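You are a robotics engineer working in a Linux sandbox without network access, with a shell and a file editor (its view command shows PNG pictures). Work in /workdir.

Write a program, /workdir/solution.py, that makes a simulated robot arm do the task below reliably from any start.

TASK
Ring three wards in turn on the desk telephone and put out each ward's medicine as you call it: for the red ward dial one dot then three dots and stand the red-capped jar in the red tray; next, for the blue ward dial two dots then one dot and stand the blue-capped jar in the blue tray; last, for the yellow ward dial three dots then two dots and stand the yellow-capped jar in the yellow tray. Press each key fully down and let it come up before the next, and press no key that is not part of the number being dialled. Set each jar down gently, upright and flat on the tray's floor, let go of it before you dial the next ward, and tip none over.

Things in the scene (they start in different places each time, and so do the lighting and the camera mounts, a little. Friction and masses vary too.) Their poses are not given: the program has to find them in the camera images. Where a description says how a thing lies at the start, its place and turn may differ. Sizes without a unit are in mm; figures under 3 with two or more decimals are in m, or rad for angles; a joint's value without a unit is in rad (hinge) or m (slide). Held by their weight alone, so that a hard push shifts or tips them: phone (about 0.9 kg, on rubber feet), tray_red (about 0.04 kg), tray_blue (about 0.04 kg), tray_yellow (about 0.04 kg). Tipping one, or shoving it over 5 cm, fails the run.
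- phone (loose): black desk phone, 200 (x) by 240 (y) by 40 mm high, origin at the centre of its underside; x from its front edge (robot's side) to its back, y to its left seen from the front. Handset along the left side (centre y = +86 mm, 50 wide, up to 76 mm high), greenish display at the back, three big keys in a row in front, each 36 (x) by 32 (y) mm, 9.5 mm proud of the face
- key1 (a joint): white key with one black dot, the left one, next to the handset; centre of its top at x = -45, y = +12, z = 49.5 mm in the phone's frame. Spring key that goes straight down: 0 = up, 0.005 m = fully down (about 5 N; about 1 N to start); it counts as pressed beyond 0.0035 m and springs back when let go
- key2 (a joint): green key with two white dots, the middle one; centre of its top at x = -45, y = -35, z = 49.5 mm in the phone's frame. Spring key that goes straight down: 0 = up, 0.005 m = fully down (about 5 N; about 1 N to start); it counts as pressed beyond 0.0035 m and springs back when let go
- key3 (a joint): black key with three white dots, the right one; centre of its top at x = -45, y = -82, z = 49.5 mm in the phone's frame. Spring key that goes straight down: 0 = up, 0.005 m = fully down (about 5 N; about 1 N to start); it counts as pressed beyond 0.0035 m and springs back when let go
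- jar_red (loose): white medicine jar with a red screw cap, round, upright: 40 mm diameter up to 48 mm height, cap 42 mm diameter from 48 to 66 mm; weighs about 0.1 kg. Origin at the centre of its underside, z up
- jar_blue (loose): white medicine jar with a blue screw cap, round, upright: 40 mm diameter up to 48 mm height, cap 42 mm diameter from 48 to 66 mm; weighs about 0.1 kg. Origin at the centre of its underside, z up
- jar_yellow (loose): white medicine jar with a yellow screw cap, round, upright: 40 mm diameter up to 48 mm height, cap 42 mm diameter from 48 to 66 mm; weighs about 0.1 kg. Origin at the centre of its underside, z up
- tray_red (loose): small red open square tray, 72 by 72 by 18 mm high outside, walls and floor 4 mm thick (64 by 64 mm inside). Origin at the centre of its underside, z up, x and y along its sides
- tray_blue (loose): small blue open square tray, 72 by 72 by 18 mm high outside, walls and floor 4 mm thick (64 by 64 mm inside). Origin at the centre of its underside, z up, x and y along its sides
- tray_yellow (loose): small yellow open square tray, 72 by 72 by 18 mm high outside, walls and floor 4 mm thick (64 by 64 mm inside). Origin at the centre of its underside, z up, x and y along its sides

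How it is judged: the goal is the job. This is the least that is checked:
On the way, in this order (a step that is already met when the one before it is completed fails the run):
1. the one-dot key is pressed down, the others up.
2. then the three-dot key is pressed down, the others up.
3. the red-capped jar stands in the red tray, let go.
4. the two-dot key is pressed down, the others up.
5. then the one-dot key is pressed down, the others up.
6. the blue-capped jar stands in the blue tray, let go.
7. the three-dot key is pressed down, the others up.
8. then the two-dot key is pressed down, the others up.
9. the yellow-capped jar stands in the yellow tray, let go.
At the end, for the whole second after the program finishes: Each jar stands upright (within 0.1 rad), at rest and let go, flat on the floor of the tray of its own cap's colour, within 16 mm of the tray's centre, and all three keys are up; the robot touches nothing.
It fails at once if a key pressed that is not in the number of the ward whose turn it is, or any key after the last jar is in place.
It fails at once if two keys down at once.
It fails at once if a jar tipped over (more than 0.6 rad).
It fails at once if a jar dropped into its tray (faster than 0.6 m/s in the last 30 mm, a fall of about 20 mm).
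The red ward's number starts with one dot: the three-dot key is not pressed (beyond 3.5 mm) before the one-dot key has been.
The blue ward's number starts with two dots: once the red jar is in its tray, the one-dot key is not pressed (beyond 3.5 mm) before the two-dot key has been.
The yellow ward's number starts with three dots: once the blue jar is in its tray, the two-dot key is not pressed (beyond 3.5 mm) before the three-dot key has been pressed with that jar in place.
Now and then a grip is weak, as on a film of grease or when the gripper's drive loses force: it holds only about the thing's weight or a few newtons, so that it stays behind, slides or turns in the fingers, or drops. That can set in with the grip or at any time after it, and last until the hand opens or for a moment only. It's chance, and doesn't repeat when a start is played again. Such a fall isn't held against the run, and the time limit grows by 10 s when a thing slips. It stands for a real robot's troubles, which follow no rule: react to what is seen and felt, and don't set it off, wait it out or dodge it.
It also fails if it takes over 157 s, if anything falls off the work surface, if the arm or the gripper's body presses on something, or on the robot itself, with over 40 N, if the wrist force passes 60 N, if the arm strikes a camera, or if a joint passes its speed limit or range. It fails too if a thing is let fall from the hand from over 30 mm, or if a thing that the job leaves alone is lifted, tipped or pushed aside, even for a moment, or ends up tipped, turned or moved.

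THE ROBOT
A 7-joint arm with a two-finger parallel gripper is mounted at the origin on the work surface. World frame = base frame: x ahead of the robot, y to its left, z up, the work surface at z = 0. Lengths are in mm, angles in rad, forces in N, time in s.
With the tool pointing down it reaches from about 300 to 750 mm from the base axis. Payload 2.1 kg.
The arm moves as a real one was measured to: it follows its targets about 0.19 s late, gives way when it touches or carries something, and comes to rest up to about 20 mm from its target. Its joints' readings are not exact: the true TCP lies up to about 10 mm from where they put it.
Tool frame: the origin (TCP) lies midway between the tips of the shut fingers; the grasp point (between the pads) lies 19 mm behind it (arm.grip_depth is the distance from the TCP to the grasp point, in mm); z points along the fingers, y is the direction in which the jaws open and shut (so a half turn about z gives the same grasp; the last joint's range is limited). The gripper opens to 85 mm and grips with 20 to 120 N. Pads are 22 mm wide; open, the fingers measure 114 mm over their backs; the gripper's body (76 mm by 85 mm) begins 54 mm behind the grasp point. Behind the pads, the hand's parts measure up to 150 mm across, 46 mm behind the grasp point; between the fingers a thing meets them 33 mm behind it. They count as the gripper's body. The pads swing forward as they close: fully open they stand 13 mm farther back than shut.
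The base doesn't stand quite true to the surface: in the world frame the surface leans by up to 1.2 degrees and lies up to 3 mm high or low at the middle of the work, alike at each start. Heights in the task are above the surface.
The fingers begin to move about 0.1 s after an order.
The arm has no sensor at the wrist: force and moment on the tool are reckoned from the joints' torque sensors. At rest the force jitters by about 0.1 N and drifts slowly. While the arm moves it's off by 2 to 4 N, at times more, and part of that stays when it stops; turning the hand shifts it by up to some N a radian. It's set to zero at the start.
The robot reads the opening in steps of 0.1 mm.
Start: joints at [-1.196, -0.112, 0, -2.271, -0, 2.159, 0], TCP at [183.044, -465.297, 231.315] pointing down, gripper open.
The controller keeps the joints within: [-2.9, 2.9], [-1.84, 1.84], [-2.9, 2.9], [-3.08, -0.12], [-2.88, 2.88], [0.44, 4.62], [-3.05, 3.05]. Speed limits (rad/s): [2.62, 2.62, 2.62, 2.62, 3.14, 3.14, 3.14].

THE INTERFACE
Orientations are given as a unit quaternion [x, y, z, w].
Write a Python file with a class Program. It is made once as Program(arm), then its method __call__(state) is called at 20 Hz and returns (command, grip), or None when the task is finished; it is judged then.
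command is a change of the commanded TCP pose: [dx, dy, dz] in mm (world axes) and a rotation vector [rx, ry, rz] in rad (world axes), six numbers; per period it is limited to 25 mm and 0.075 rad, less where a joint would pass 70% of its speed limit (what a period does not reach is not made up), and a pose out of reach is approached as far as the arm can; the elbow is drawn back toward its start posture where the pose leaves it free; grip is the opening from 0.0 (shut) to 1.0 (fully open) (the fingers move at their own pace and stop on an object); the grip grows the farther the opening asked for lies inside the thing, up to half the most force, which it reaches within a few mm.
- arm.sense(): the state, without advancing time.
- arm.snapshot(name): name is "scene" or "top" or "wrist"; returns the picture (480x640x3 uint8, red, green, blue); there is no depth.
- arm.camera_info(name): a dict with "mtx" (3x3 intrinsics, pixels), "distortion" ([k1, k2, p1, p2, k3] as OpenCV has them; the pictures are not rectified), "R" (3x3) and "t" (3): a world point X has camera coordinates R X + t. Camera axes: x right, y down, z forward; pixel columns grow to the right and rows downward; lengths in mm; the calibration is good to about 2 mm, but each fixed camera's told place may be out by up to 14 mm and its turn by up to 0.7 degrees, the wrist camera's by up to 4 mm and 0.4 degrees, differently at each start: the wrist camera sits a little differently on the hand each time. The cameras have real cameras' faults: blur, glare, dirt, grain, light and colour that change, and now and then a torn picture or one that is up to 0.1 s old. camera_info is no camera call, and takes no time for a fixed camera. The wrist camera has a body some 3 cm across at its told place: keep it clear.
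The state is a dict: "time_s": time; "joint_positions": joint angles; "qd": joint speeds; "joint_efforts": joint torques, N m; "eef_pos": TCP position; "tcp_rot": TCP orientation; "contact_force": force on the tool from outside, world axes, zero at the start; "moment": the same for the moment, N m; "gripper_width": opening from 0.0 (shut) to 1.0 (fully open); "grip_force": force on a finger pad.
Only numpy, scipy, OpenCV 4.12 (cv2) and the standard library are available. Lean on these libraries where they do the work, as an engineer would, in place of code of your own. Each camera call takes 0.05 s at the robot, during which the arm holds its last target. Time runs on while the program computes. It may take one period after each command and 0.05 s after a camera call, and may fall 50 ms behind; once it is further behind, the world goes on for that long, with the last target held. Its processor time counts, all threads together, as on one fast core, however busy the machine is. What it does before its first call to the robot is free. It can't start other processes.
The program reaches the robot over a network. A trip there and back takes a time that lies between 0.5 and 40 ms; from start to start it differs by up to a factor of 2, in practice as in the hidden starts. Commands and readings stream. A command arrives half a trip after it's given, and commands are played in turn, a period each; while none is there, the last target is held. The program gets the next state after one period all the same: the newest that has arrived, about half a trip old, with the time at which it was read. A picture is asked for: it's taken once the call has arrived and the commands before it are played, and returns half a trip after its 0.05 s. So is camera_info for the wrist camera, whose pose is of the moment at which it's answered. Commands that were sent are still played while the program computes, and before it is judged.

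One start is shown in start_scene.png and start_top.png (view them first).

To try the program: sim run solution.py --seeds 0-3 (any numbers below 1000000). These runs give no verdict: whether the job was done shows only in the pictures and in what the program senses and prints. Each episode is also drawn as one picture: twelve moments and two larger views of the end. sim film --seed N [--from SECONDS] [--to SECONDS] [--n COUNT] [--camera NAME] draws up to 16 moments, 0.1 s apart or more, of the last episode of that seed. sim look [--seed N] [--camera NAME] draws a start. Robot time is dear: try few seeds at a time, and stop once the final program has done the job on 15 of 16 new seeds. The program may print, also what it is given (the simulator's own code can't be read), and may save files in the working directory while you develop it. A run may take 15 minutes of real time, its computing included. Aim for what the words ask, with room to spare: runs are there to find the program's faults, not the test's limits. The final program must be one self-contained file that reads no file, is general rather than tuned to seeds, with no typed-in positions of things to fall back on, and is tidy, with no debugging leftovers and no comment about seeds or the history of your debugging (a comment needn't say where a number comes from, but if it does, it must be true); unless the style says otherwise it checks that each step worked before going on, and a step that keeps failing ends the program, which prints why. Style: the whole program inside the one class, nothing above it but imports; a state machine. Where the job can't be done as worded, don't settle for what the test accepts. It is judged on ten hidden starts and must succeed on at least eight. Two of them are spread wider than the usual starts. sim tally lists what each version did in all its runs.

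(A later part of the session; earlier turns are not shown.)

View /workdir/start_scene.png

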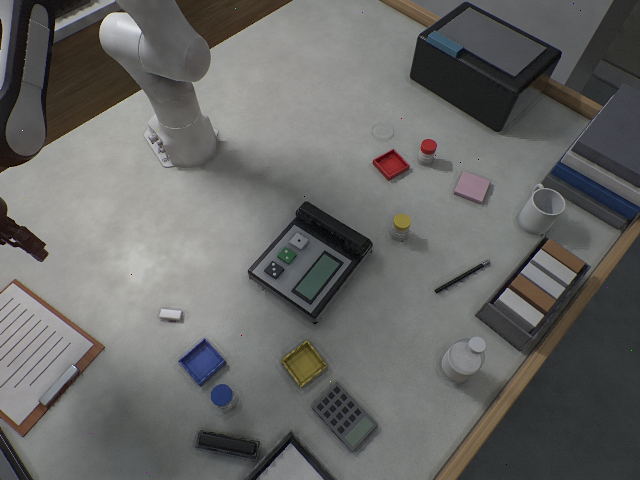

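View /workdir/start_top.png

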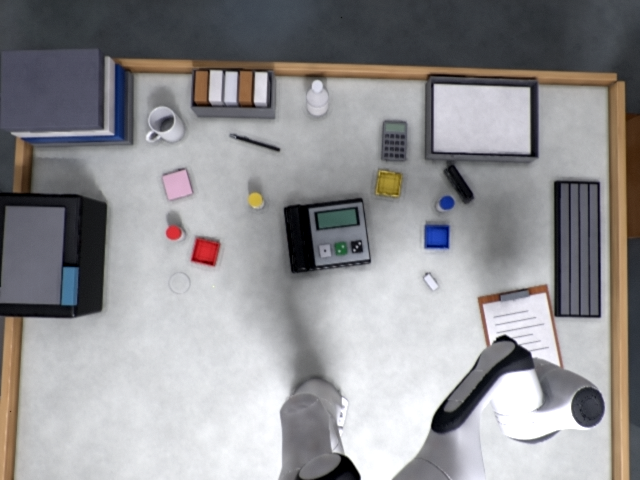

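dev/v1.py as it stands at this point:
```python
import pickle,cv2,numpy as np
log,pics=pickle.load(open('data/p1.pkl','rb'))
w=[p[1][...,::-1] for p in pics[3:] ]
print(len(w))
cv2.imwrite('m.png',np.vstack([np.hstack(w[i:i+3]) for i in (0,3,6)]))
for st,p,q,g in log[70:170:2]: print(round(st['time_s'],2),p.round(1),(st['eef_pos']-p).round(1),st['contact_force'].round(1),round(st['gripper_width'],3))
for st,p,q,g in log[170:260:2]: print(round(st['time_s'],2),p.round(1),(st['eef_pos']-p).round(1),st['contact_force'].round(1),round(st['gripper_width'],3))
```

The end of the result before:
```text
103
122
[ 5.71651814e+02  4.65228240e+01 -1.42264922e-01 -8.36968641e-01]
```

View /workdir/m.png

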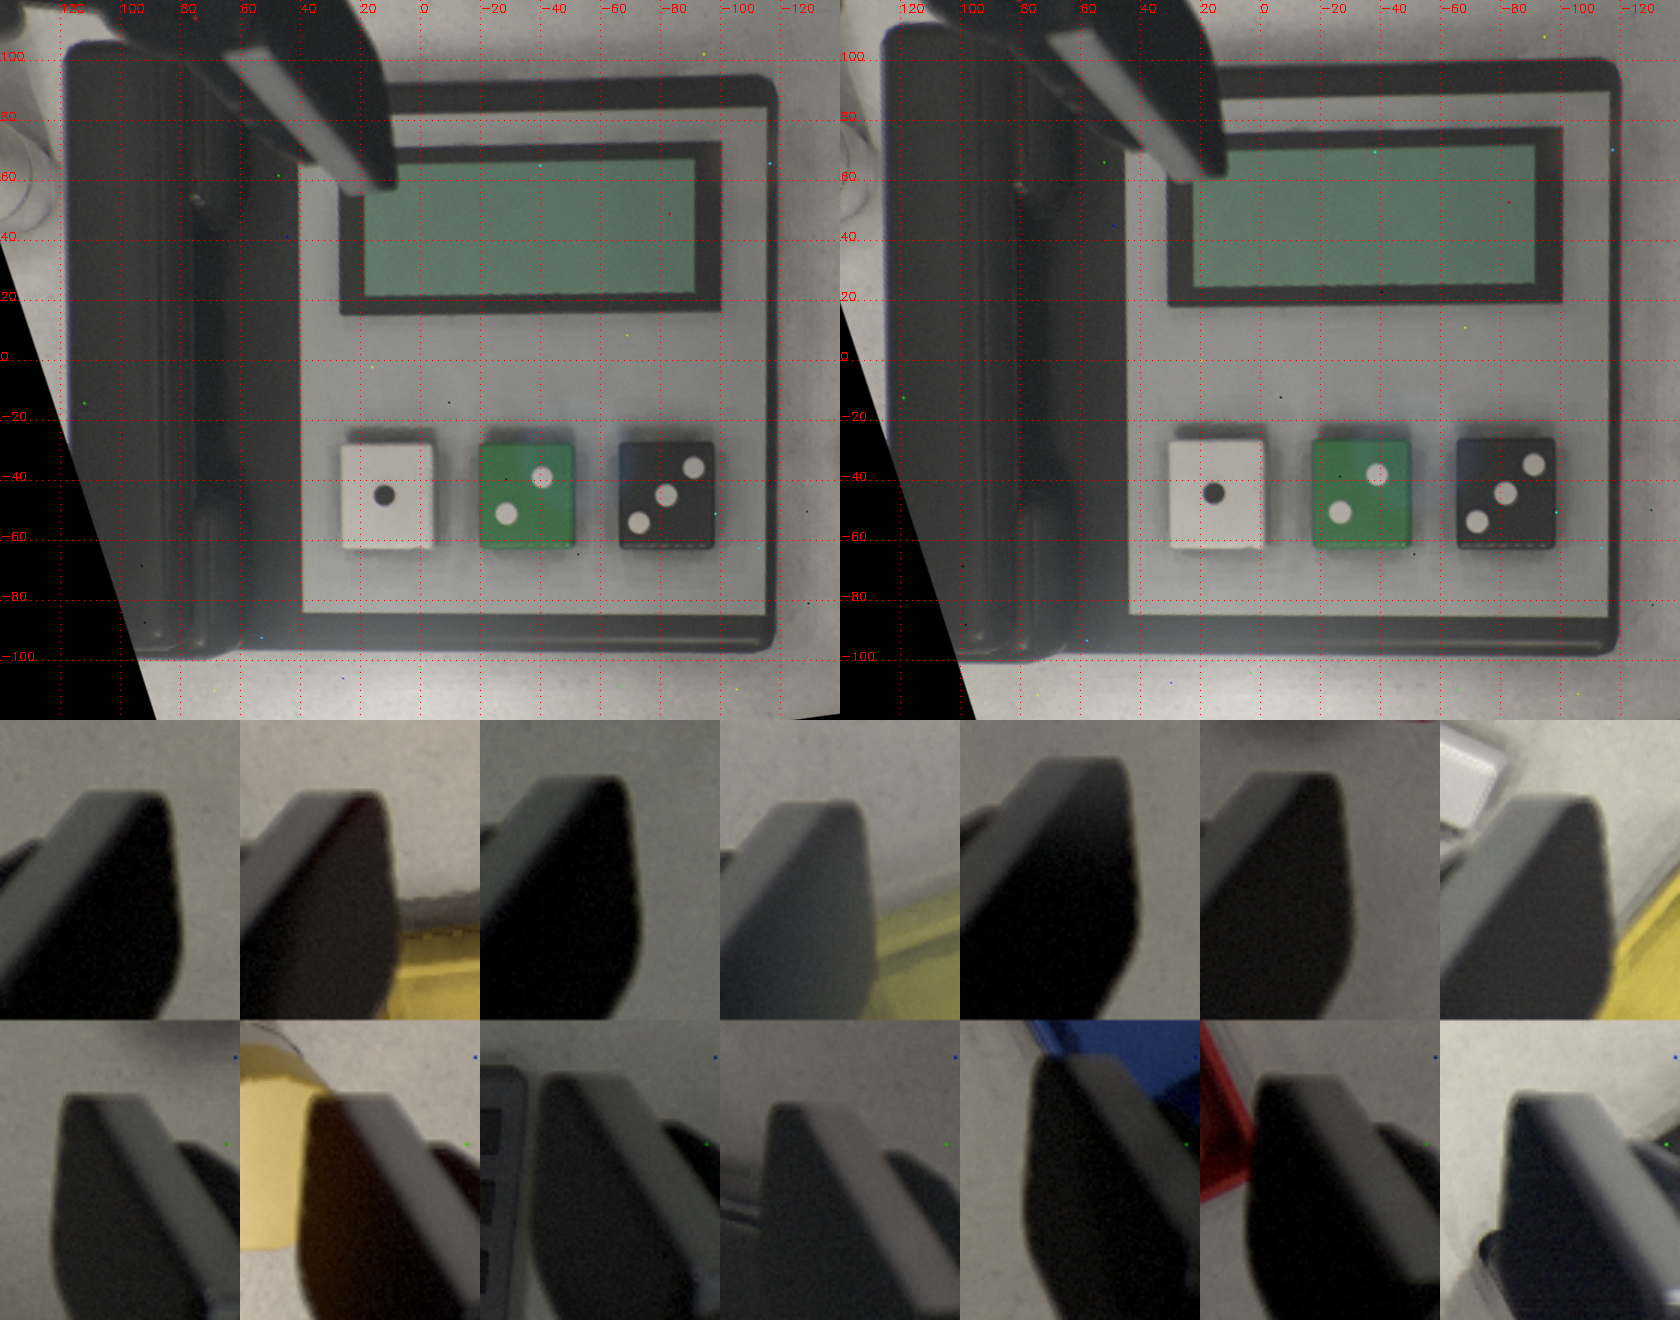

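```bash
cd /workdir; cat > solution.py <<'E'
from collections import Counter, deque
from types import SimpleNamespace

import cv2
import numpy as np
from scipy.optimize import least_squares
from scipy.spatial.transform import Rotation


class Program:
    """Dials three wards and stands each ward's jar in its tray.

    A state machine: each state_* method is a generator that yields one command a period and
    returns the name of the next state. The fixed cameras give a rough map; every press, grasp
    and set-down is aimed with the wrist camera and checked by force, opening or picture.
    Lengths are in mm. A hand pose is [x, y, z, yaw, pitch], pitch being about the jaw axis.
    A thing's pose is [x, y, z, yaw].
    """

    WARDS = (("red", (1, 3)), ("blue", (2, 1)), ("yellow", (3, 2)))
    HUES = {"red": (0, 16), "yellow": (52, 16), "blue": (224, 22)}  # centre, half-width, degrees
    KEY_Y = {1: 12.0, 2: -35.0, 3: -82.0}
    KEY_X, KEY_TOP, KEY_TRAVEL = -45.0, 49.5, 5.0
    DOTS = ((1, 0), (2, -6), (2, 6), (3, -9), (3, 0), (3, 9))  # key, step along its diagonal
    JAR_HEIGHT, TRAY_FLOOR = 66.0, 4.0
    REACH = (240.0, 780.0)

    PERIOD = 0.05
    LAG = 5  # periods by which the arm trails its target
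    TRAVEL_Z = 135.0
    GRASP_Z = 34.0
    STROKE = 85.0
    JAR_OPENING = 70.0 / STROKE
    PRESS_FORCE = 11.0
    SEAT_FORCE = 6.0
    MAX_TRIES = 4

    def __init__(self, arm):
        cv2.setNumThreads(1)
        self.arm = arm
        turn = np.linspace(0, 2 * np.pi, 32, endpoint=False)
        self.compass = np.c_[np.cos(turn), np.sin(turn)]
        self.shapes = {
            "jar": np.array([(21 * c, 21 * s, z) for z in (48, 66) for c, s in self.compass]),
            "tray": np.array([(x, y, z) for x in (-35.5, 35.5) for y in (-35.5, 35.5) for z in (1, 17.5)]),
        }
        self.now = None
        self.ward = 0
        self.digit = 0
        self.grip = 1.0
        self.failures = Counter()
        self.things = {}
        self.state = "survey"
        self.activity = self.state_survey()

    def __call__(self, state):
        self.now = state
        while self.state != "done":
            try:
                return next(self.activity)
            except StopIteration as stop:
                self.state = stop.value
                if self.state != "done":
                    self.activity = getattr(self, "state_" + self.state)()
        return None

    @property
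    def colour(self):
        return self.WARDS[self.ward][0]

    def retry(self, why, state):
        """The state to go on with after a failed step: `state`, or giving up if it keeps failing."""
        self.failures[self.ward, self.state] += 1
        print(f"{self.colour} ward: {why}")
        return state if self.failures[self.ward, self.state] < self.MAX_TRIES else "give_up"

    # ---------------------------------------------------------------- states

    def state_survey(self):
        self.begin_motion()
        self.calibrate_mount()
        views = [self.picture(name) for name in ("top", "scene")]
        self.top = views[0]
        self.things["phone"] = self.find_phone(views[0])[0]
        for colour in self.HUES:
            for kind in self.shapes:
                for view in views:
                    found = self.find(view, kind, colour)
                    if found:
                        self.things[kind, colour] = found[0]
                        break
        yield from self.hold(1)
        return "sight_phone"

    def state_sight_phone(self):
        phone = self.things["phone"]
        keys = self.key_position(phone, 2)
        self.grip = 1.0
        for aside in ((45, 0), (75, 50), (75, -50), (10, 0)):
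            spot = keys[:2] + self.turned(aside, phone[3])
            yield from self.travel([*spot, self.TRAVEL_Z, phone[3], 0])
            found = self.measure_phone(self.picture("wrist"), phone)
            if found is not None:
                self.things["phone"] = found
                return "press"
        return self.retry("the keys cannot be made out", "sight_phone")

    def state_press(self):
        key = self.WARDS[self.ward][1][self.digit]
        phone = self.things["phone"]
        top = self.key_position(phone, key)
        above = [*top[:2], top[2] + 14, phone[3], 0]
        self.grip = 0.0
        yield from self.glide([above], 200)
        yield from self.settle(2.5)
        height = yield from self.feel_down(top[2] - 30, self.PRESS_FORCE)
        yield from self.hold(3)
        print("key", key, height and height - top[2], self.tcp() - top)
        yield from self.glide([above], 150, trim=False)
        yield from self.hold(4)
        if height is None or abs(height - top[2] + self.KEY_TRAVEL) > 7:
            return self.retry(f"key {key} did not bottom out where it should", "sight_phone")
        self.digit += 1
        return "press" if self.digit < 2 else "sight_jar"

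    def state_sight_jar(self):
        jar = self.things["jar", self.colour]
        yaw = self.free_yaw(jar, self.goal[3])
        yield from self.rise()
        self.grip = 1.0
        found = yield from self.sight("jar", jar, yaw, ((0, 0), (55, 45), (55, -45), (-30, 0)))
        if found is None:
            return self.retry("the jar is not where it was", "sight_jar")
        self.things["jar", self.colour] = found
        return "grasp"

    def state_grasp(self):
        jar = self.things["jar", self.colour]
        yaw = self.goal[3]
        self.grip = self.JAR_OPENING
        yield from self.glide([[*jar[:2], jar[2] + self.JAR_HEIGHT + 20, yaw, 0]], 200)
        yield from self.settle(2.0)
        yield from self.glide([[*jar[:2], jar[2] + self.GRASP_Z, yaw, 0]], 100)
        yield from self.settle(2.0)
        self.grip = 0.3
        yield from self.hold(12)
        print("grip", self.opening(), self.now["grip_force"], self.tcp() - jar[:3])
        if not self.gripping():
            self.grip = self.JAR_OPENING
            yield from self.hold(8)
            return self.retry("the fingers did not close on the jar", "sight_jar")
        return "carry"

    def state_carry(self):
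        tray = self.things["tray", self.colour]
        print("held", self.measure_held(self.picture("wrist")))
        yield from self.rise()
        yield from self.hold(6)
        print("held", self.measure_held(self.picture("wrist")))
        yaw = self.free_yaw(tray, self.goal[3])
        found = yield from self.sight("tray", tray, yaw, ((65, 0), (75, 55), (75, -55), (100, 0)))
        if found is None:
            return self.retry("the tray is not where it was", "carry")
        self.things["tray", self.colour] = found
        self.held = self.measure_held(self.picture("wrist"))
        print("held", self.held)
        if self.held is None:
            return "give_up"
        return "set_down"

    def state_set_down(self):
        tray = self.things["tray", self.colour]
        yaw = self.goal[3]
        seat = tray[:3] + [0, 0, self.TRAY_FLOOR] - self.attitude(self.goal).apply(self.held)
        yield from self.glide([[*seat[:2], self.goal[2], yaw, 0], [*seat[:2], seat[2] + 24, yaw, 0]], 150)
        yield from self.settle(2.0)
        height = yield from self.feel_down(seat[2] - 25, self.SEAT_FORCE)
        print("seat", height and height - seat[2], self.tcp() - seat)
        if height is None or abs(height - seat[2]) > 9:
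            return self.retry("the jar did not come down on the tray's floor", "carry")
        yield from self.ease_off()
        self.grip = self.JAR_OPENING
        yield from self.hold(10)
        return "inspect"

    def state_inspect(self):
        tray = self.things["tray", self.colour]
        yield from self.rise()
        jar = yield from self.sight("jar", tray, self.goal[3], ((0, 0), (55, 45), (55, -45)))
        print("inspect", None if jar is None else jar - tray)
        self.things["jar", self.colour] = tray.copy()
        if self.ward + 1 == len(self.WARDS):
            return "done"
        self.ward, self.digit = self.ward + 1, 0
        return "sight_phone"

    def state_give_up(self):
        print(f"giving up at the {self.colour} ward: the same step keeps failing")
        yield from self.hold(1)
        return "done"

    # ---------------------------------------------------------------- motion

    def begin_motion(self):
        axis = Rotation.from_quat(self.now["tcp_rot"]).apply([1, 0, 0])
        self.goal = np.r_[self.tcp(), np.arctan2(axis[1], axis[0]), 0.0]
        self.sent = self.tcp(), Rotation.from_quat(self.now["tcp_rot"])
        self.trim = np.zeros(3)
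        self.trail = deque([self.tcp()] * self.LAG, self.LAG)

    def tcp(self):
        return np.array(self.now["eef_pos"], float)

    def opening(self):
        return self.now["gripper_width"] * self.STROKE

    def gripping(self):
        return 35 < self.opening() < 47

    @staticmethod
    def attitude(pose):
        return Rotation.from_euler("ZYX", [pose[3], pose[4], np.pi])

    @staticmethod
    def turned(points, yaw):
        c, s = np.cos(yaw), np.sin(yaw)
        return np.asarray(points, float) @ np.array([[c, s], [-s, c]])

    def command(self, pose, trim=(1, 1, 1)):
        """One period's command. Along the `trim` axes an integrator works off the joints' friction."""
        self.goal = np.array(pose, float)
        if np.linalg.norm(self.goal[:3] - self.trail[0]) < 30:
            error = np.clip(self.trail[0] - self.tcp(), -6, 6)
            steady = np.abs(self.goal[:3] - self.trail[0]) < 6
            self.trim = np.clip(self.trim + 0.13 * error * steady * trim, -25, 25)
        self.trail.append(self.goal[:3])
        position, attitude = self.goal[:3] + self.trim, self.attitude(self.goal)
        change = np.r_[position - self.sent[0], (attitude * self.sent[1].inv()).as_rotvec()]
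        self.sent = position, attitude
        return change, self.grip

    def hold(self, periods):
        for _ in range(periods):
            yield self.command(self.goal, 0)

    def glide(self, waypoints, speed, trim=True):
        """Runs through the waypoints at up to `speed` mm/s, with eased ends and rounded corners."""
        poses = np.vstack([self.goal, waypoints])
        legs = np.diff(poses, axis=0)
        seconds = np.maximum(np.linalg.norm(legs[:, :3], axis=1) / speed, np.linalg.norm(legs[:, 3:], axis=1) / 1.1)
        knots = np.r_[0, np.cumsum(seconds + 1e-6)]
        window = np.hanning(int(5 + speed / 50))[1:-1]
        times = np.arange(2 - len(window), knots[-1] / self.PERIOD + len(window)) * self.PERIOD
        track = [np.convolve(np.interp(times, knots, column), window / window.sum(), "valid") for column in poses.T]
        for pose in np.transpose(track):
            yield self.command(pose, int(trim))

    def settle(self, tolerance, patience=30):
        """Waits until the hand is at rest within `tolerance` of its goal, or patience runs out."""
        for _ in range(patience):
            still = np.abs(self.now["qd"]).max() < 0.025
            if still and np.abs(self.tcp() - self.goal[:3]).max() < tolerance:
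                return
            yield self.command(self.goal)

    def rise(self):
        if self.goal[2] < self.TRAVEL_Z - 1:
            yield from self.glide([np.r_[self.goal[:2], self.TRAVEL_Z, self.goal[3:]]], 200)

    def travel(self, pose):
        """Goes to `pose` by way of the travel height and comes to rest, ready for a picture."""
        yield from self.rise()
        yield from self.glide([pose], 350)
        yield from self.hold(self.LAG)
        yield from self.settle(8.0)
        yield from self.hold(2)

    def feel_down(self, lowest, force, speed=25.0):
        """Lowers the hand until it is pushed back with `force`; returns its height then, or None."""
        loads = []
        while self.goal[2] > lowest:
            loads.append(self.now["contact_force"][2])
            if loads[-1] - np.median(loads[:10]) > force and loads[-2] - np.median(loads[:10]) > 0.7 * force:
                return self.tcp()[2]
            yield self.command(self.goal - [0, 0, speed * self.PERIOD, 0, 0], (1, 1, 0))
        return None

    def ease_off(self):
        """Takes the load off the fingers, so that the hand does not lurch when they open."""
        yield from self.glide([np.r_[self.goal[:2], self.tcp()[2] - 1, self.goal[3:]]], 60, trim=False)
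        yield from self.hold(3)

    def sight(self, kind, guess, yaw, viewpoints):
        """Measures the ward's jar or tray near `guess`, trying further viewpoints against glare."""
        for aside in viewpoints:
            yield from self.travel([*(guess[:2] + self.turned(aside, yaw)), self.TRAVEL_Z, yaw, 0])
            for pose in self.find(self.picture("wrist"), kind, self.colour):
                if np.linalg.norm(pose[:2] - guess[:2]) < 70:
                    print("sight", kind, pose.round(1), (pose - guess).round(1))
                    return pose
        return None

    # ---------------------------------------------------------------- planning

    def key_position(self, phone, key):
        return self.placed([(self.KEY_X, self.KEY_Y[key], self.KEY_TOP)], phone)[0]

    def placed(self, points, pose):
        points = np.asarray(points, float)
        return np.c_[self.turned(points[:, :2], pose[3]), points[:, 2]] + pose[:3]

    def free_yaw(self, spot, present):
        """The hand's yaw that leaves the fingers most room at `spot`, without needless turning."""
        phone = self.things["phone"]
        outline = [(x, y, 0) for x in range(-100, 101, 10) for y in range(-120, 121, 10)]
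        points = [self.placed(outline, phone)[:, :2]]
        for colour in self.HUES:
            if colour != self.colour:
                points.append(self.things["jar", colour][:2] + 21 * self.compass)
        points = np.vstack(points) - spot[:2]
        bearing = np.arctan2(spot[1], spot[0])
        yaws = bearing + np.linspace(-1.6, 1.6, 33)
        room = [np.linalg.norm(np.maximum(np.abs(self.turned(points, -yaw)) - (14, 54), 0), axis=1).min()
                for yaw in yaws]
        return yaws[np.argmax(np.minimum(room, 30) - 2 * np.abs(yaws - present) - np.abs(yaws - bearing))]

    # ---------------------------------------------------------------- vision

    def calibrate_mount(self):
        info = self.arm.camera_info("wrist")
        hand = Rotation.from_quat(self.now["tcp_rot"]).as_matrix()
        self.mount_axes = info["R"] @ hand
        self.mount_place = hand.T @ (-info["R"].T @ info["t"] - self.tcp())
        self.wrist_lens = info

    def picture(self, name):
        """A white-balanced picture with its camera's model."""
        raw = self.arm.snapshot(name)
        if name == "wrist":
            self.now = self.arm.sense()
            hand = Rotation.from_quat(self.now["tcp_rot"]).as_matrix()
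            info, axes, place = self.wrist_lens, self.mount_axes @ hand.T, self.tcp() + hand @ self.mount_place
        else:
            info = self.arm.camera_info(name)
            axes, place = info["R"], -info["R"].T @ info["t"]
        image = cv2.medianBlur(raw, 3).astype(np.float32)
        sample = image[::8, ::8].reshape(-1, 3)
        level = sample.min(axis=1)
        white = np.median(sample[level >= np.percentile(level, 60)], axis=0)
        return SimpleNamespace(image=image / np.maximum(white, 1), matrix=info["mtx"], distortion=info["distortion"],
                               axes=axes, place=place, close=name == "wrist")

    @staticmethod
    def project(view, points):
        local = (np.asarray(points, float) - view.place) @ view.axes.T
        x, y = local[..., 0] / local[..., 2], local[..., 1] / local[..., 2]
        return np.stack([x, y], axis=-1) * np.diag(view.matrix)[:2] + view.matrix[:2, 2]

    @staticmethod
    def undistort(view, pixels):
        pixels = np.asarray(pixels, float).reshape(-1, 1, 2)
        return cv2.undistortPoints(pixels, view.matrix, view.distortion, P=view.matrix)[:, 0]

    @staticmethod
    def cast(view, pixels, z):
        """Where the rays of undistorted pixels meet the level plane at height z."""
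        rays = np.c_[pixels, np.ones(len(pixels))] @ np.linalg.inv(view.matrix).T @ view.axes
        return view.place + rays * ((z - view.place[2]) / rays[:, 2:])

    def plan_view(self, view, frame, z, xs, ys):
        """The picture resampled on the grid xs (rows) by ys (columns) at height z in a thing's frame."""
        grid = np.stack(np.broadcast_arrays(xs[:, None], ys[None], z), axis=-1)
        pixels = self.project(view, self.placed(grid.reshape(-1, 3), frame)).reshape(len(xs), len(ys), 2)
        image = cv2.undistort(view.image, view.matrix, view.distortion)
        return cv2.remap(image, pixels.astype(np.float32), None, cv2.INTER_LINEAR, borderMode=cv2.BORDER_REPLICATE)

    def tint(self, view, colour):
        """How strongly each pixel shows the colour, from 0 to about 1."""
        hue, saturation, value = cv2.split(cv2.cvtColor(view.image, cv2.COLOR_RGB2HSV))
        centre, spread = self.HUES[colour]
        miss = np.abs((hue - centre + 180) % 360 - 180)
        return saturation * value / (0.8 * value + 0.2) * np.clip((spread + 6 - miss) / 8, 0, 1)

    def blobs(self, view, colour):
        """Yields the convex outline and the strength of the colour's patches, at several thresholds."""
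        tint = self.tint(view, colour)
        for threshold in (0.12, 0.2, 0.3, 0.42):
            mask = (tint > threshold).astype(np.uint8)
            if view.close:
                mask = cv2.morphologyEx(mask, cv2.MORPH_OPEN, np.ones((3, 3)))
            for contour in cv2.findContours(mask, cv2.RETR_EXTERNAL, cv2.CHAIN_APPROX_SIMPLE)[0]:
                hull = cv2.convexHull(contour)
                if cv2.contourArea(hull) > (1200 if view.close else 60):
                    x, y, w, h = cv2.boundingRect(hull)
                    yield self.undistort(view, hull), np.percentile(tint[y:y + h, x:x + w], 85)

    def fit_outline(self, view, outline, posed, start, height_doubt):
        """Fits the shape posed(pose) to a convex outline; returns the pose and the misfit in pixels."""
        extent = (outline @ self.compass.T).max(axis=0) + 0.5

        def misfit(pose):
            gaps = (self.project(view, posed(pose)) @ self.compass.T).max(axis=0) - extent
            return np.r_[gaps, (pose[2] - start[2]) / height_doubt]

        fit = least_squares(misfit, start, loss="soft_l1", x_scale=[1, 1, 1, 0.03], max_nfev=15)
        return fit.x, np.sqrt(np.mean(fit.fun[:-1] ** 2))

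    def find(self, view, kind, colour):
        """The poses of what looks like this jar or tray in a picture, the likeliest first."""
        shape = self.shapes[kind]
        size = np.ptp(shape[:, 0])
        found = []
        for outline, strength in self.blobs(view, colour):
            flat = self.cast(view, outline, shape[:, 2].mean())[:, :2]
            centre, sides, angle = cv2.minAreaRect(flat.astype(np.float32))
            within_reach = self.REACH[0] < np.hypot(*centre) < self.REACH[1]
            if not within_reach or min(sides) < 0.75 * size or max(sides) > size + 26:
                continue
            pose, misfit = self.fit_outline(view, outline, lambda p: self.placed(shape, p),
                                            [*centre, 0, np.radians(angle)], 20 if view.close else 2)
            if misfit < (2.0 if view.close else 1.5) and abs(pose[2]) < 25:
                found.append((strength - 0.2 * misfit, pose, misfit, strength))
        self.last = found
        return [item[1] for item in sorted(found, key=lambda item: -item[0])]

    def measure_held(self, view):
        """The foot of the held jar in the tool frame, or None if no cap is between the fingers."""
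        hand = Rotation.from_quat(self.now["tcp_rot"])
        start = np.r_[self.tcp() - [0, 0, self.GRASP_Z], 0]
        aim = self.project(view, start[:3] + [0, 0, 57])
        fits = [self.fit_outline(view, outline, lambda p: self.placed(self.shapes["jar"], p), start, 30)
                for outline, _ in self.blobs(view, self.colour)
                if np.linalg.norm(outline.mean(axis=0) - aim) < 110 and np.ptp(outline[:, 0]) > 100]
        if not fits:
            return None
        pose, misfit = min(fits, key=lambda fit: fit[1])
        print("misfit", misfit)
        return hand.inv().apply(pose[:3] - self.tcp()) if misfit < 6 else None

    def phone_drawing(self, xs, ys):
        """The phone from above in white-balanced colours, on a grid in its own frame."""
        x, y = np.meshgrid(xs, ys, indexing="ij")
        drawing = np.ones((*x.shape, 3), np.float32)
        boxes = [(0, 0, 100, 120, 0.2), (0, -35, 86, 80, 0.8), (46, -35, 30, 65, 0.2),
                 (46, -35, 24, 56, (0.45, 0.68, 0.55))]
        boxes += [(self.KEY_X, self.KEY_Y[key], 18, 16, shade)
                  for key, shade in ((1, 1.05), (2, (0.25, 0.6, 0.3)), (3, 0.2))]
        for cx, cy, half_x, half_y, shade in boxes:
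            drawing[(np.abs(x - cx) < half_x) & (np.abs(y - cy) < half_y)] = shade
        return drawing

    def match_phone(self, view, frame, span, step, part, yaws):
        """Best match of the `part` (x and y ranges) of the phone's drawing within ±span of `frame`."""
        xs, ys = (np.arange(-half, half, step) for half in span)
        plan = self.plan_view(view, frame, 44.0, xs, ys)
        tx, ty = (np.arange(low, high, step) for low, high in part)
        drawing = cv2.GaussianBlur(self.phone_drawing(tx, ty), (0, 0), 0.8)
        origin = (float(-ty[0] / step), float(-tx[0] / step))
        best = -1, None
        for yaw in yaws:
            warp = cv2.getRotationMatrix2D(origin, np.degrees(yaw), 1)
            template = cv2.warpAffine(drawing, warp, drawing.shape[1::-1], borderMode=cv2.BORDER_REPLICATE)
            _, score, _, (column, row) = cv2.minMaxLoc(cv2.matchTemplate(plan, template, cv2.TM_CCOEFF_NORMED))
            if score > best[0]:
                spot = self.placed([(xs[row] - tx[0], ys[column] - ty[0], 0)], frame)[0]
                best = score, np.r_[spot, frame[3] + yaw]
        return best[::-1]

    def find_phone(self, view):
        middle = np.array([np.mean(self.REACH), 0, 0, 0])
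        return self.match_phone(view, middle, (380, 500), 4.0, ((-140, 140), (-152, 152)), np.arange(-1.4, 1.41, 0.07))

    def measure_phone(self, view, guess):
        """The phone's pose from the dots on its keys in a wrist picture, or None."""
        rough, score = self.match_phone(view, guess, (150, 190), 2.0, ((-90, 24), (-120, 56)),
                                        np.arange(-0.12, 0.121, 0.03))
        offsets = np.arange(-14, 14.1, 0.5)
        dots, seen = [], []
        for key, step in self.DOTS:
            dot = np.array([self.KEY_X + step, self.KEY_Y[key] - step, self.KEY_TOP])
            patch = self.plan_view(view, rough, dot[2], dot[0] + offsets, dot[1] + offsets).min(axis=2)
            disc = (np.hypot(*np.meshgrid(offsets[15:-15], offsets[15:-15])) < 3.6).astype(np.float32)
            match = cv2.matchTemplate(-patch if key == 1 else patch, disc, cv2.TM_CCOEFF_NORMED)
            _, likeness, _, (column, row) = cv2.minMaxLoc(match)
            if likeness > 0.7:
                shift = np.array([row, column, 0]) * 0.5 - [7.5, 7.5, 0]
                dots.append(dot)
                seen.append(self.project(view, self.placed([dot + shift], rough))[0])
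        print("phone", score, len(dots))
        if len(dots) < 4 or np.ptp(np.array(dots)[:, 1]) < 80:
            return None
        fit = least_squares(lambda p: (self.project(view, self.placed(dots, p)) - seen).ravel(), rough)
        print(fit.x.round(2), (fit.x - guess).round(2), np.abs(fit.fun).max())
        return fit.x if np.abs(fit.fun).max() < 2.5 and abs(fit.x[2]) < 25 else None
E
cat > dev/off.py <<'E'
import sys,pickle,glob,cv2,numpy as np,time
sys.path.insert(0,'/workdir')
from solution import Program
np.set_printoptions(precision=2,suppress=True,linewidth=160)
class Fake:
    def set(s,p): s.p=p
    def snapshot(s,n): return s.p[1]
    def camera_info(s,n): return s.p[2]
    def sense(s): return s.p[3]
def mk(pics):
    a=Fake(); P=Program(a); w=[p for p in pics if p[0]=='wrist'][0]; a.set(w); P.now=w[3]; P.calibrate_mount()
    def view(p): a.set(p); return P.picture(p[0])
    return P,view
if __name__=='__main__':
  for f in sorted(glob.glob('data/p2_*'))+['data/p1.pkl']:
    l,pics=pickle.load(open(f,'rb')); P,view=mk(pics); print(f)
    t=time.time(); ph,sc=P.find_phone(view(pics[0])); print('phone',ph,sc,time.time()-t, P.find_phone(view(pics[1])))
    t=time.time(); P.measure_phone(view(pics[4]),ph); print(time.time()-t)
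    for c in P.HUES:
      for k in P.shapes:
        s=''
        for i,p in enumerate(pics):
            r=P.find(view(p),k,c)
            if r:
                b=max(P.last,key=lambda x:x[0]); s+=f' |{p[0][0]}{i} {r[0][:3].round(1)} m{b[2]:.1f} s{b[3]:.2f} n{len(r)}'
        print(c,k,s)
E
python3 dev/off.py
```

```text
data/p2_1799218143958923749.pkl
phone [514.    48.     0.    -0.49] 0.8567452430725098 0.18529772758483887 (array([522.  ,  32.  ,   0.  ,  -0.49]), 0.7730828523635864)
phone 0.7628480792045593 6
[536.46  40.51  -2.8   -0.5 ] [22.46 -7.49 -2.8  -0.01] 0.8026004453409996
0.06263065338134766
red jar  |t0 [ 531.  -211.3   -0.1] m0.3 s0.41 n3 |s1 [ 534.  -219.3    0. ] m0.2 s0.57 n4 |w3 [ 551.5 -219.3   -0.9] m0.3 s0.62 n4
red tray  |t0 [ 422.9 -292.7   -0.5] m0.6 s0.39 n2 |s1 [ 426.4 -299.9   -0.8] m0.4 s0.51 n4 |w3 [ 441.9 -302.1    5. ] m0.3 s0.64 n4
yellow jar  |t0 [ 541.8 -326.9   -0.2] m0.5 s0.42 n2 |s1 [ 543.7 -332.6    0.1] m0.2 s0.48 n4 |w3 [ 560.8 -334.1    5.2] m0.2 s0.58 n4
yellow tray  |t0 [370.3 260.   -0.2] m0.5 s0.48 n2 |s1 [379.8 245.5   0.1] m0.3 s0.55 n3 |w5 [400.6 261.5  -7.9] m0.4 s0.57 n4
blue jar  |t0 [378.4 479.9  -0.1] m0.3 s0.51 n3 |s1 [388.  462.5   0. ] m0.2 s0.66 n4 |w5 [404.4 490.8 -19.3] m0.4 s0.65 n3
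blue tray  |t0 [530.2 326.5  -0.2] m0.4 s0.56 n3 |s1 [539.  312.8  -0.2] m0.2 s0.61 n4 |w5 [560.1 330.3  -3. ] m0.4 s0.69 n4
data/p2_1799218143972600568.pkl
phone [678.   -48.     0.    -0.07] 0.7769162654876709 0.18239068984985352 (array([678.  , -40.  ,   0.  ,  -0.07]), 0.850121259689331)
phone 0.5048951506614685 0
0.05687665939331055
red jar  |t0 [479.8 475.   -0. ] m0.2 s0.66 n5 |s1 [478.3 483.7  -0.3] m0.4 s0.66 n4 |w5 [488.1 493.3 -15.3] m0.5 s0.61 n4
red tray  |t0 [404.7 324.2  -0.4] m0.6 s0.67 n4 |s1 [403.9 332.9  -0.4] m0.5 s0.70 n4 |w5 [413.7 330.7  -2.3] m0.3 s0.55 n4
yellow jar  |t0 [ 575.  -268.3    0.2] m0.4 s0.64 n3 |s1 [ 572.5 -252.5   -0.1] m0.2 s0.62 n4
yellow tray  |t0 [ 564.3 -447.2   -0.4] m0.5 s0.73 n4 |s1 [ 561.5 -431.2    0.2] m0.4 s0.61 n4
blue jar  |t0 [ 506.5 -290.8   -0. ] m0.2 s0.59 n4 |s1 [ 501.7 -273.4   -0.1] m0.2 s0.71 n4 |w3 [ 512.9 -288.9    9.1] m0.5 s0.48 n3
blue tray  |t0 [576.3 310.8   0.2] m0.6 s0.65 n3 |s1 [572.9 320.9  -0.4] m0.4 s0.70 n4 |w5 [585.5 319.    0.2] m0.3 s0.65 n4
data/p2_1799218144133112669.pkl
phone [662. -44.   0.   0.] 0.8686475157737732 0.18458938598632812 (array([674., -44.,   0.,   0.]), 0.8177918195724487)
phone 0.6786715984344482 6
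[677.9  -41.36  -4.36  -0.  ] [15.9   2.64 -4.36 -0.  ] 7.954961133533004
0.05887794494628906
red jar  |t0 [ 509.9 -204.5    0.2] m0.4 s0.69 n4 |s1 [ 515.  -194.6    0.1] m0.2 s0.58 n4 |w3 [ 514.3 -198.     0.7] m0.4 s0.66 n4
red tray  |t0 [474.1 332.8  -0.2] m0.4 s0.71 n3 |s1 [491.1 332.3  -0.8] m0.6 s0.66 n4 |w5 [489.8 342.5  -2.3] m0.4 s0.68 n4
yellow jar  |t0 [ 480.  -355.9   -0.2] m0.4 s0.60 n3 |s1 [ 482.5 -343.8    0.1] m0.2 s0.50 n4 |w3 [ 485.7 -350.8    5.4] m0.4 s0.61 n4
yellow tray  |t0 [ 386.3 -300.5    0.2] m0.6 s0.59 n3 |s1 [ 392.5 -287.9    0.1] m0.4 s0.56 n4 |w3 [ 391.4 -295.7   11.2] m0.3 s0.60 n4
blue jar  |t0 [566.9 289.9   0. ] m0.3 s0.80 n4 |s1 [581.7 289.7  -0. ] m0.2 s0.64 n4 |w5 [583.3 299.8  -2.7] m0.4 s0.67 n4
blue tray  |t0 [374.5 221.1  -0.3] m0.4 s0.82 n4 |s1 [390.2 222.4  -0.2] m0.3 s0.64 n4
data/p2_1799218144524921245.pkl
phone [546.    60.     0.    -0.14] 0.8806822299957275 0.18615126609802246 (array([566.  ,  60.  ,   0.  ,  -0.14]), 0.7448794841766357)
phone 0.8227804899215698 6
[571.76  46.66  -1.1   -0.14] [ 25.76 -13.34  -1.1   -0.  ] 0.33495608961766266
0.06032967567443848
red jar  |t0 [ 377.  -290.9   -0.1] m0.4 s0.75 n4 |s1 [ 396.6 -287.6   -0.3] m0.3 s0.40 n3 |w3 [ 399.  -313.3    0.4] m0.7 s0.49 n3
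red tray  |t0 [ 484.1 -134.6   -0.2] m0.4 s0.77 n4 |s1 [ 502.8 -131.5   -0.4] m0.3 s0.50 n4 |w3 [ 506.  -154.    -1.7] m0.9 s0.49 n4 |w4 [ 512.3 -151.3    7.2] m0.6 s0.50 n4
yellow jar  |t0 [466.5 269.3  -0.1] m0.3 s0.64 n4 |s1 [481.7 267.5   0. ] m0.3 s0.57 n5 |w5 [494.6 263.4  -2.8] m0.3 s0.51 n4
yellow tray  |t0 [ 540.7 -419.6   -0.3] m0.6 s0.60 n3 |s1 [ 561.9 -413.9   -0.2] m0.3 s0.51 n3
blue jar  |t0 [654.  226.3  -0.1] m0.3 s0.79 n5 |s1 [668.7 228.8  -0.1] m0.2 s0.64 n4
blue tray  |t0 [552.4 348.9   0.2] m0.4 s0.80 n5 |s1 [567.3 349.7  -0.6] m0.6 s0.64 n4 |w5 [578.4 343.4   3.3] m0.5 s0.52 n4
data/p2_1799218152206845307.pkl
phone [470.     4.     0.     0.35] 0.7792448997497559 0.18942975997924805 (array([490.  ,   4.  ,   0.  ,   0.28]), 0.862273097038269)
phone 0.6056848764419556 4
0.05622410774230957
red jar  |t0 [612.3 174.7  -0. ] m0.3 s0.46 n3 |s1 [628.  176.8   0.1] m0.2 s0.69 n4 |w5 [624.7 175.7  -1.8] m0.4 s0.64 n4
red tray  |t0 [589.6 298.5   0. ] m0.5 s0.67 n4 |s1 [608.7 299.5  -0.8] m0.5 s0.71 n4 |w5 [598.5 301.6   0.3] m0.3 s0.64 n4
yellow jar  |t0 [ 630.  -348.7    0.3] m0.5 s0.42 n3 |s1 [ 636.  -337.3   -0.3] m0.3 s0.60 n5
yellow tray  |t0 [399.8 196.9   0.3] m0.5 s0.70 n3 |s1 [418.9 200.8   0. ] m0.3 s0.64 n4
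blue jar  |t0 [ 334.1 -315.1    0. ] m0.2 s0.59 n3 |s1 [ 343.4 -303.1   -0.1] m0.3 s0.59 n4 |w2 [ 331.7 -311.9   -5.2] m0.6 s0.64 n4
blue tray  |t0 [ 600.7 -202.9   -0.1] m0.4 s0.62 n3 |s1 [ 611.6 -194.2   -0.5] m0.4 s0.58 n4 |w4 [ 610.8 -212.8    0.4] m1.1 s0.52 n3
data/p2_1799218152323910530.pkl
phone [486.   100.     0.    -0.14] 0.8087877631187439 0.19239211082458496 (array([482.  ,  76.  ,   0.  ,  -0.14]), 0.7023581266403198)
phone 0.6159150004386902 6
[494.81  71.39  10.68  -0.04] [  8.81 -28.61  10.68   0.1 ] 11.256836866913972
0.05987834930419922
red jar  |t0 [ 455.9 -342.4    0.1] m0.3 s0.82 n4 |s1 [ 441.9 -362.3   -0.1] m0.4 s0.56 n4 |w3 [ 458.9 -371.6   12.3] m0.3 s0.73 n4
red tray  |t0 [ 581.2 -261.    -0.2] m0.4 s0.85 n4 |s1 [ 569.5 -282.4   -0.5] m0.4 s0.59 n4 |w3 [ 584.3 -293.3    7.3] m1.5 s0.61 n4
yellow jar  |t0 [595.1 396.1  -0. ] m0.3 s0.54 n4 |s1 [590.8 364.2   0. ] m0.2 s0.56 n4 |w5 [608.7 372.6  -3.7] m0.3 s0.65 n4
yellow tray  |t0 [ 505.7 -153.     0. ] m0.6 s0.76 n4 |s1 [ 495.4 -176.5    0.2] m0.3 s0.61 n4 |w3 [ 508.8 -186.6    1.5] m0.4 s0.65 n4 |w4 [ 514.5 -185.1    8. ] m1.1 s0.67 n4
blue jar  |t0 [456.9 537.9   0. ] m0.3 s0.24 n1 |s1 [453.8 503.1  -0.4] m0.4 s0.47 n3 |w5 [469.3 519.8 -18.8] m0.3 s0.53 n3
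blue tray  |t0 [414.6 363.   -0.8] m0.8 s0.26 n1 |s1 [407.7 337.   -1.4] m1.2 s0.38 n2 |w5 [427.6 335.3  -3.2] m0.5 s0.44 n4
data/p1.pkl
phone [678.   -36.     0.     0.07] 0.8411102890968323 0.1890091896057129 (array([666.  , -36.  ,   0.  ,   0.07]), 0.6626664996147156)
phone 0.6120240688323975 3
0.056745052337646484
red jar  |t0 [550.1 312.2   0.1] m0.3 s0.51 n3 |s1 [531.  318.6   0. ] m0.3 s0.39 n3 |t5 [549.6 312.4   0. ] m0.2 s0.51 n3 |s6 [531.1 317.9  -0. ] m0.2 s0.40 n3 |w11 [554.2 308.9  -7.8] m0.5 s0.65 n4
red tray  |t0 [418.8 355.1   0.2] m0.5 s0.39 n2 |s1 [400.9 358.9  -0.1] m0.4 s0.37 n3 |t5 [418.8 356.4  -0.2] m0.5 s0.38 n2 |s6 [399.8 360.   -0. ] m0.4 s0.37 n3 |w9 [419.3 351.9  -7. ] m0.4 s0.60 n4 |w10 [415.5 354.   -6.7] m0.7 s0.59 n4 |w11 [419.  347.6  -5.6] m0.5 s0.59 n4
yellow jar  |t0 [ 608.4 -357.8    0.1] m0.2 s0.64 n4 |s1 [ 588.5 -354.6    0.2] m0.2 s0.52 n6 |t5 [ 608.7 -357.6    0. ] m0.2 s0.65 n4 |s6 [ 588.4 -354.6    0.1] m0.3 s0.50 n5
yellow tray  |t0 [ 497.8 -342.    -0.4] m0.7 s0.65 n3 |s1 [ 477.8 -340.6   -0.1] m0.3 s0.55 n4 |t5 [ 498.1 -342.1   -0.5] m0.7 s0.64 n3 |s6 [ 477.2 -340.7   -0.2] m0.4 s0.54 n4
blue jar  |t0 [354.6 257.8  -0.1] m0.2 s0.45 n3 |s1 [333.7 263.9  -0.1] m0.3 s0.35 n3 |t5 [354.6 257.8  -0.1] m0.2 s0.46 n3 |s6 [333.5 263.6   0.1] m0.3 s0.38 n3 |w9 [355.9 254.1  -8.3] m0.3 s0.60 n4 |w10 [351.3 256.3  -6.2] m0.4 s0.49 n3 |w11 [356.1 249.4  -5. ] m0.5 s0.61 n4
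blue tray  |t0 [ 435.  -162.8    0.3] m0.4 s0.71 n4 |s1 [ 414.7 -159.6    0.2] m0.3 s0.57 n4 |w3 [ 432.4 -175.9    7. ] m0.5 s0.58 n4 |t5 [ 434.9 -162.6    0.3] m0.4 s0.70 n4 |s6 [ 414.7 -159.6    0.2] m0.3 s0.58 n4
```

```bash
cd /workdir; python3 - <<'E'
s=open('solution.py').read()
s=s.replace('''        self.wrist_lens = info

''','''        self.wrist_lens = info
        self.mount_errors = []

    def mount_error(self, image):
        """How far the wrist camera is from its told place, by the open fingertips; None if unclear."""
        lens = SimpleNamespace(matrix=self.wrist_lens["mtx"], axes=self.mount_axes, place=self.mount_place)
        shade = cv2.GaussianBlur(image.max(axis=2), (0, 0), 1.5)
        tips = np.array([(x, side * self.STROKE / 2, -13) for side in (1, -1) for x in (0, -9.5)])
        told = self.project(lens, tips).round().astype(int)
        seen = []
        for (u, v), (_, tip_v), inward in zip(told[::2], told[1::2], (1, -1)):
            across = inward * np.gradient(shade[v:v + 24, u - 28:u + 29].mean(axis=0))
            edge = u - 28 + np.argmax(across)
            face = edge - 13 * inward
            along = -np.gradient(shade[tip_v - 28:tip_v + 29, face - 3:face + 4].mean(axis=1))
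            if min(across.max(), along.max()) < 0.05:
                return None
            seen += [edge, tip_v - 28 + np.argmax(along)]
        fit = least_squares(lambda e: self.project(lens, tips - e)[range(4), (0, 1, 0, 1)] - seen, np.zeros(3))
        return fit.x if np.abs(fit.fun).max() < 2 and np.abs(fit.x).max() < 9 else None

''')
a=s.index('        raw = self.arm.snapshot(name)'); b=s.index('    @staticmethod\n    def project')
s=s[:a]+'''        image = cv2.medianBlur(self.arm.snapshot(name), 3).astype(np.float32)
        sample = image[::8, ::8].reshape(-1, 3)
        level = sample.min(axis=1)
        image /= np.maximum(np.median(sample[level >= np.percentile(level, 60)], axis=0), 1)
        if name == "wrist":
            self.now = self.arm.sense()
            error = self.mount_error(image) if self.opening() > self.STROKE - 0.5 else None
            if error is not None:
                self.mount_errors.append(error)
            mount = self.mount_place + np.median(self.mount_errors or [np.zeros(3)], axis=0)
            hand = Rotation.from_quat(self.now["tcp_rot"]).as_matrix()
            info, axes, place = self.wrist_lens, self.mount_axes @ hand.T, self.tcp() + hand @ mount
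        else:
            info = self.arm.camera_info(name)
            axes, place = info["R"], -info["R"].T @ info["t"]
        return SimpleNamespace(image=image, matrix=info["mtx"], distortion=info["distortion"],
                               axes=axes, place=place, close=name == "wrist")

'''+s[b:]
s=s.replace('''        self.calibrate_mount()
''','''        self.calibrate_mount()
        self.picture("wrist")
''')
open('solution.py','w').write(s)
E
cat > dev/v3.py <<'E'
import sys; sys.path.insert(0,'dev')
from off import *
for f in sorted(glob.glob('data/p2_*'))+['data/p1.pkl']:
    l,pics=pickle.load(open(f,'rb')); P,view=mk(pics)
    for p in pics:
        if p[0]=='wrist': view(p)
    print(*P.mount_errors)
for i in (9,10,11): print(P.find(view(pics[i]),'jar','blue')[0])
E
python3 dev/v3.py
cat > dev/mk.py <<'E'
# builds dev/run.py = solution + logging subclass (+ optional extra patch file)
import sys
s=open('/workdir/solution.py').read().replace('class Program:','class Base:')
s+='''

import pickle,time
np.set_printoptions(precision=1,suppress=True,linewidth=160)
class Spy:
    def __init__(s,arm): s.a=arm; s.pics=[]; s.grip_depth=arm.grip_depth
    def snapshot(s,n):
        im=s.a.snapshot(n); s.pics.append([n,im,s.a.camera_info(n) if n!='wrist' else s.wi,s.a.sense(),s.P.state]); return im
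    def camera_info(s,n):
        i=s.a.camera_info(n)
        if n=='wrist': s.wi=i
        return i
    def sense(s): return s.a.sense()
class Logged(Base):
    def __init__(s,arm):
        Base.__init__(s,Spy(arm)); s.arm.P=s; s.log=[]; s.prev=None; s.tag=time.time_ns(); s.seq=[]
    def dump(s):
        f='/workdir/data/r_%d.pkl'%s.tag
        pickle.dump((s.log,s.arm.pics),open(f,'wb')); print(f, ' '.join(s.seq))
    def __call__(s,st):
        try: r=Base.__call__(s,st)
        except Exception:
            s.dump(); raise
        if s.state!=s.prev: s.seq.append('%s@%.0f'%(s.state,st['time_s'])); s.prev=s.state
        s.log.append((dict(st),s.goal.copy(),s.trim.copy(),s.grip,s.state))
        if r is None or (st['time_s']>155 and len(s.log)%100==0): s.dump()
        return r
Program=Logged
'''
if len(sys.argv)>1: s+=open(sys.argv[1]).read()
open('/workdir/dev/run.py','w').write(s)
E
python3 dev/mk.py; sim run dev/run.py --seeds 0-1
```

```text
[-3.89  2.67 -0.64] [-4.19  2.67 -0.56] [-4.19  2.67 -0.56]
[-2.07  2.07  3.73] [-1.93  2.07  3.69] [-2.07  2.07  3.73]
[-1.03  1.84  1.83] [-1.03  1.84  1.83]
[-3.96  0.89  1.61] [-4.11  0.89  1.65] [-4.11  0.89  1.65]
[-0.03  3.33 -0.62] [ 0.19  3.19 -0.14] [ 0.19  3.19 -0.14] [-0.03  3.33 -0.62]
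[-0.72  1.24  1.75] [-0.78  1.11  2.3 ] [-0.78  1.11  2.3 ] [-0.78  1.11  2.3 ]
[-3.15  2.89  1.92] [-2.77  2.75  2.35] [-2.92  2.75  2.4 ] [-3.07  2.75  2.44]
[352.98 251.29 -10.51  -0.11]
[352.79 252.56  -8.62   0.41]
[352.2  250.64  -7.37   0.36]
seed 0: ran (61.93 s, 0.74 s of it while the program computed)
  peaks (forces smoothed over 0.04 s; joint_speed as a share of its limit): {'wrist_N': 14.4, 'joint_speed': 0.33}
  printed:
    phone 0.8299515843391418 6
    [674.8 -45.9   6.    0.1] [-3.2 -9.9  6.   0.1] 1.2162164806650253
    key 1 -7.1372549967465915 [-1.9  0.1 -7.2]
    key 3 -4.9041825127916425 [-2.2  0.8 -5. ]
    sight jar [547.9 306.7  -5.1   0.6] [-2.1 -5.5 -5.2  3.5]
    grip 39.82658079625293 60.559033155441284 [ 2.2  1.3 36.3]
    misfit 1.1212577298854256
    held [-2.5 -0.6 37.8]
    misfit 1.1920942097964347
    held [-3.8 -0.3 37.5]
    sight tray [418.7 346.7  -8.5   1.3] [ 0.2 -8.9 -8.6  0. ]
    misfit 1.2733077233254828
    held [-2.5 -0.7 37.6]
    seat 0.31406381805356176 [1.5 1.2 0.3]
    inspect None
    phone 0.8377440571784973 6
    [674.7 -45.6   4.5   0.1] [-0.1  0.3 -1.5  0. ] 0.8465395450269853
    key 2 None [-3.6  0.5 -4.6]
    blue ward: key 2 did not bottom out where it should
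    phone 0.8503798246383667 6
    [675.3 -45.8   4.7   0.1] [ 0.6 -0.2  0.1 -0. ] 1.1396021356566166
    key 2 None [-3.9 -0.2 -4.7]
    blue ward: key 2 did not bottom out where it should
    phone 0.8486025929450989 6
    [675.8 -45.9   4.9   0.1] [ 0.5 -0.1  0.2  0. ] 0.7017999522426805
    key 2 None [-3.9 -0.1 -4.9]
    blue ward: key 2 did not bottom out where it should
    phone 0.8426605463027954 6
    [675.7 -45.8   5.1   0.1] [-0.   0.1  0.2  0. ] 1.1927144737798017
    key 2 None [-3.9 -0.1 -5.2]
    blue ward: key 2 did not bottom out where it should
    giving up at the blue ward: the same step keeps failing
    /workdir/data/r_1799218443765081489.pkl survey@0 sight_phone@1 press@5 sight_jar@13 grasp@18 carry@21 set_down@23 inspect@28 sight_phone@32 press@36 sight_phone@40 press@42 sight_phone@47 press@49 sight_phone@54 press@56 give_up@61 done@61
seed 1: ran (110.19 s, 0.92 s of it while the program computed)
  peaks (forces smoothed over 0.04 s; joint_speed as a share of its limit): {'wrist_N': 16.0, 'joint_speed': 0.43}
  printed:
    phone 0.7898154258728027 6
    [639.7 -36.9   7.4  -0.2] [ 17.7 -28.9   7.4  -0. ] 0.35952483503660915
    key 1 -9.314918570051006 [ 1.4  0.1 -9.5]
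    key 3 -7.330449151041023 [-4.8  1.2 -7.4]
    sight jar [ 636.5 -219.2    4.2    1.4] [ 12.9 -30.7   4.3   3.3]
    grip 39.82658079625293 60.53699009120464 [ 2.1 -0.7 36.1]
    misfit 1.0782627794932793
    held [-3.1 -0.1 35. ]
    misfit 1.4046036488971052
    held [-2.7  0.8 35.2]
    sight tray [538.4 470.5  -8.7   0.1] [ 20.8 -19.   -8.6   0. ]
    misfit 1.3436464348124693
    held [-3.3  0.7 35.2]
    seat -0.08479382198897412 [ 0.  -0.4 -0.1]
    inspect None
    phone 0.784580409526825 6
    [639.7 -35.5   4.1  -0.2] [-0.   1.4 -3.4  0. ] 0.9126629595445479
    key 2 None [-3.4  0.6 -5.1]
    blue ward: key 2 did not bottom out where it should
    phone 0.8066190481185913 6
    [639.5 -36.1   5.1  -0.2] [-0.2 -0.6  1.  -0. ] 0.5579018934827786
    key 2 -6.013309747445042 [-1.3  0.  -6.1]
    key 1 None [-6.6 -0.5 -6.9]
    blue ward: key 1 did not bottom out where it should
    phone 0.8121204972267151 6
    [639.6 -36.5   5.2  -0.2] [ 0.2 -0.4  0.2 -0. ] 0.867965001324194
    key 1 -7.09230222916262 [-1.4  0.5 -7.2]
    sight jar [437.5 350.6  -6.1   0.8] [ 20.  -18.9  -6.1  -0.3]
    grip 39.82658079625293 60.363346338272095 [ 0.1 -0.5 33.9]
    misfit 0.6016624058071116
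    held [-2.6 -0.4 34.3]
    misfit 0.5747458777823219
    held [-3.7  0.2 34.1]
    sight tray [ 419.3 -328.     8.6    0. ] [ 11.6 -30.1   9.1  -1.5]
    misfit 0.8255239506968333
    held [-4.   0.5 33.6]
    seat -0.12714311400953449 [ 1.1 -0.7 -0.1]
    inspect None
    phone 0.8071942925453186 6
    [639.6 -37.    4.5  -0.2] [-0.1 -0.6 -0.8  0. ] 0.7326928325188078
    key 3 -4.668007437007766 [-2.1  0.5 -4.8]
    key 2 None [-7.   0.2 -5.5]
    yellow ward: key 2 did not bottom out where it should
    phone 0.8026813864707947 6
    [643.2 -36.4   5.2  -0.2] [3.6 0.6 0.7 0. ] 0.6858526390839188
    key 2 None [-2.2  0.5 -6.3]
    yellow ward: key 2 did not bottom out where it should
    phone 0.8070642352104187 6
    [643.9 -36.5   6.1  -0.2] [ 0.6 -0.1  0.9 -0. ] 0.8450816204566536
    key 2 None [-1.3  0.3 -7.2]
    yellow ward: key 2 did not bottom out where it should
    phone 0.802887499332428 6
    [643.5 -36.4   5.7  -0.2] [-0.4  0.1 -0.5  0. ] 1.1792927614301902
    key 2 None [-0.7  0.3 -6.7]
    yellow ward: key 2 did not bottom out where it should
    giving up at the yellow ward: the same step keeps failing
    /workdir/data/r_1799218443691971413.pkl survey@0 sight_phone@1 press@5 sight_jar@14 grasp@17 carry@21 set_down@26 inspect@31 sight_phone@37 press@40 sight_phone@44 press@46 sight_phone@53 press@55 sight_jar@59 grasp@63 carry@67 set_down@72 inspect@78 sight_phone@82 press@84 sight_phone@92 press@94 sight_phone@98 press@99 sight_phone@103 press@105 give_up@109 done@109
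seed 0 drawn, picture: /workdir/pics/film_9_0.png
seed 1 drawn, picture: /workdir/pics/film_9_1.png
2 run
```

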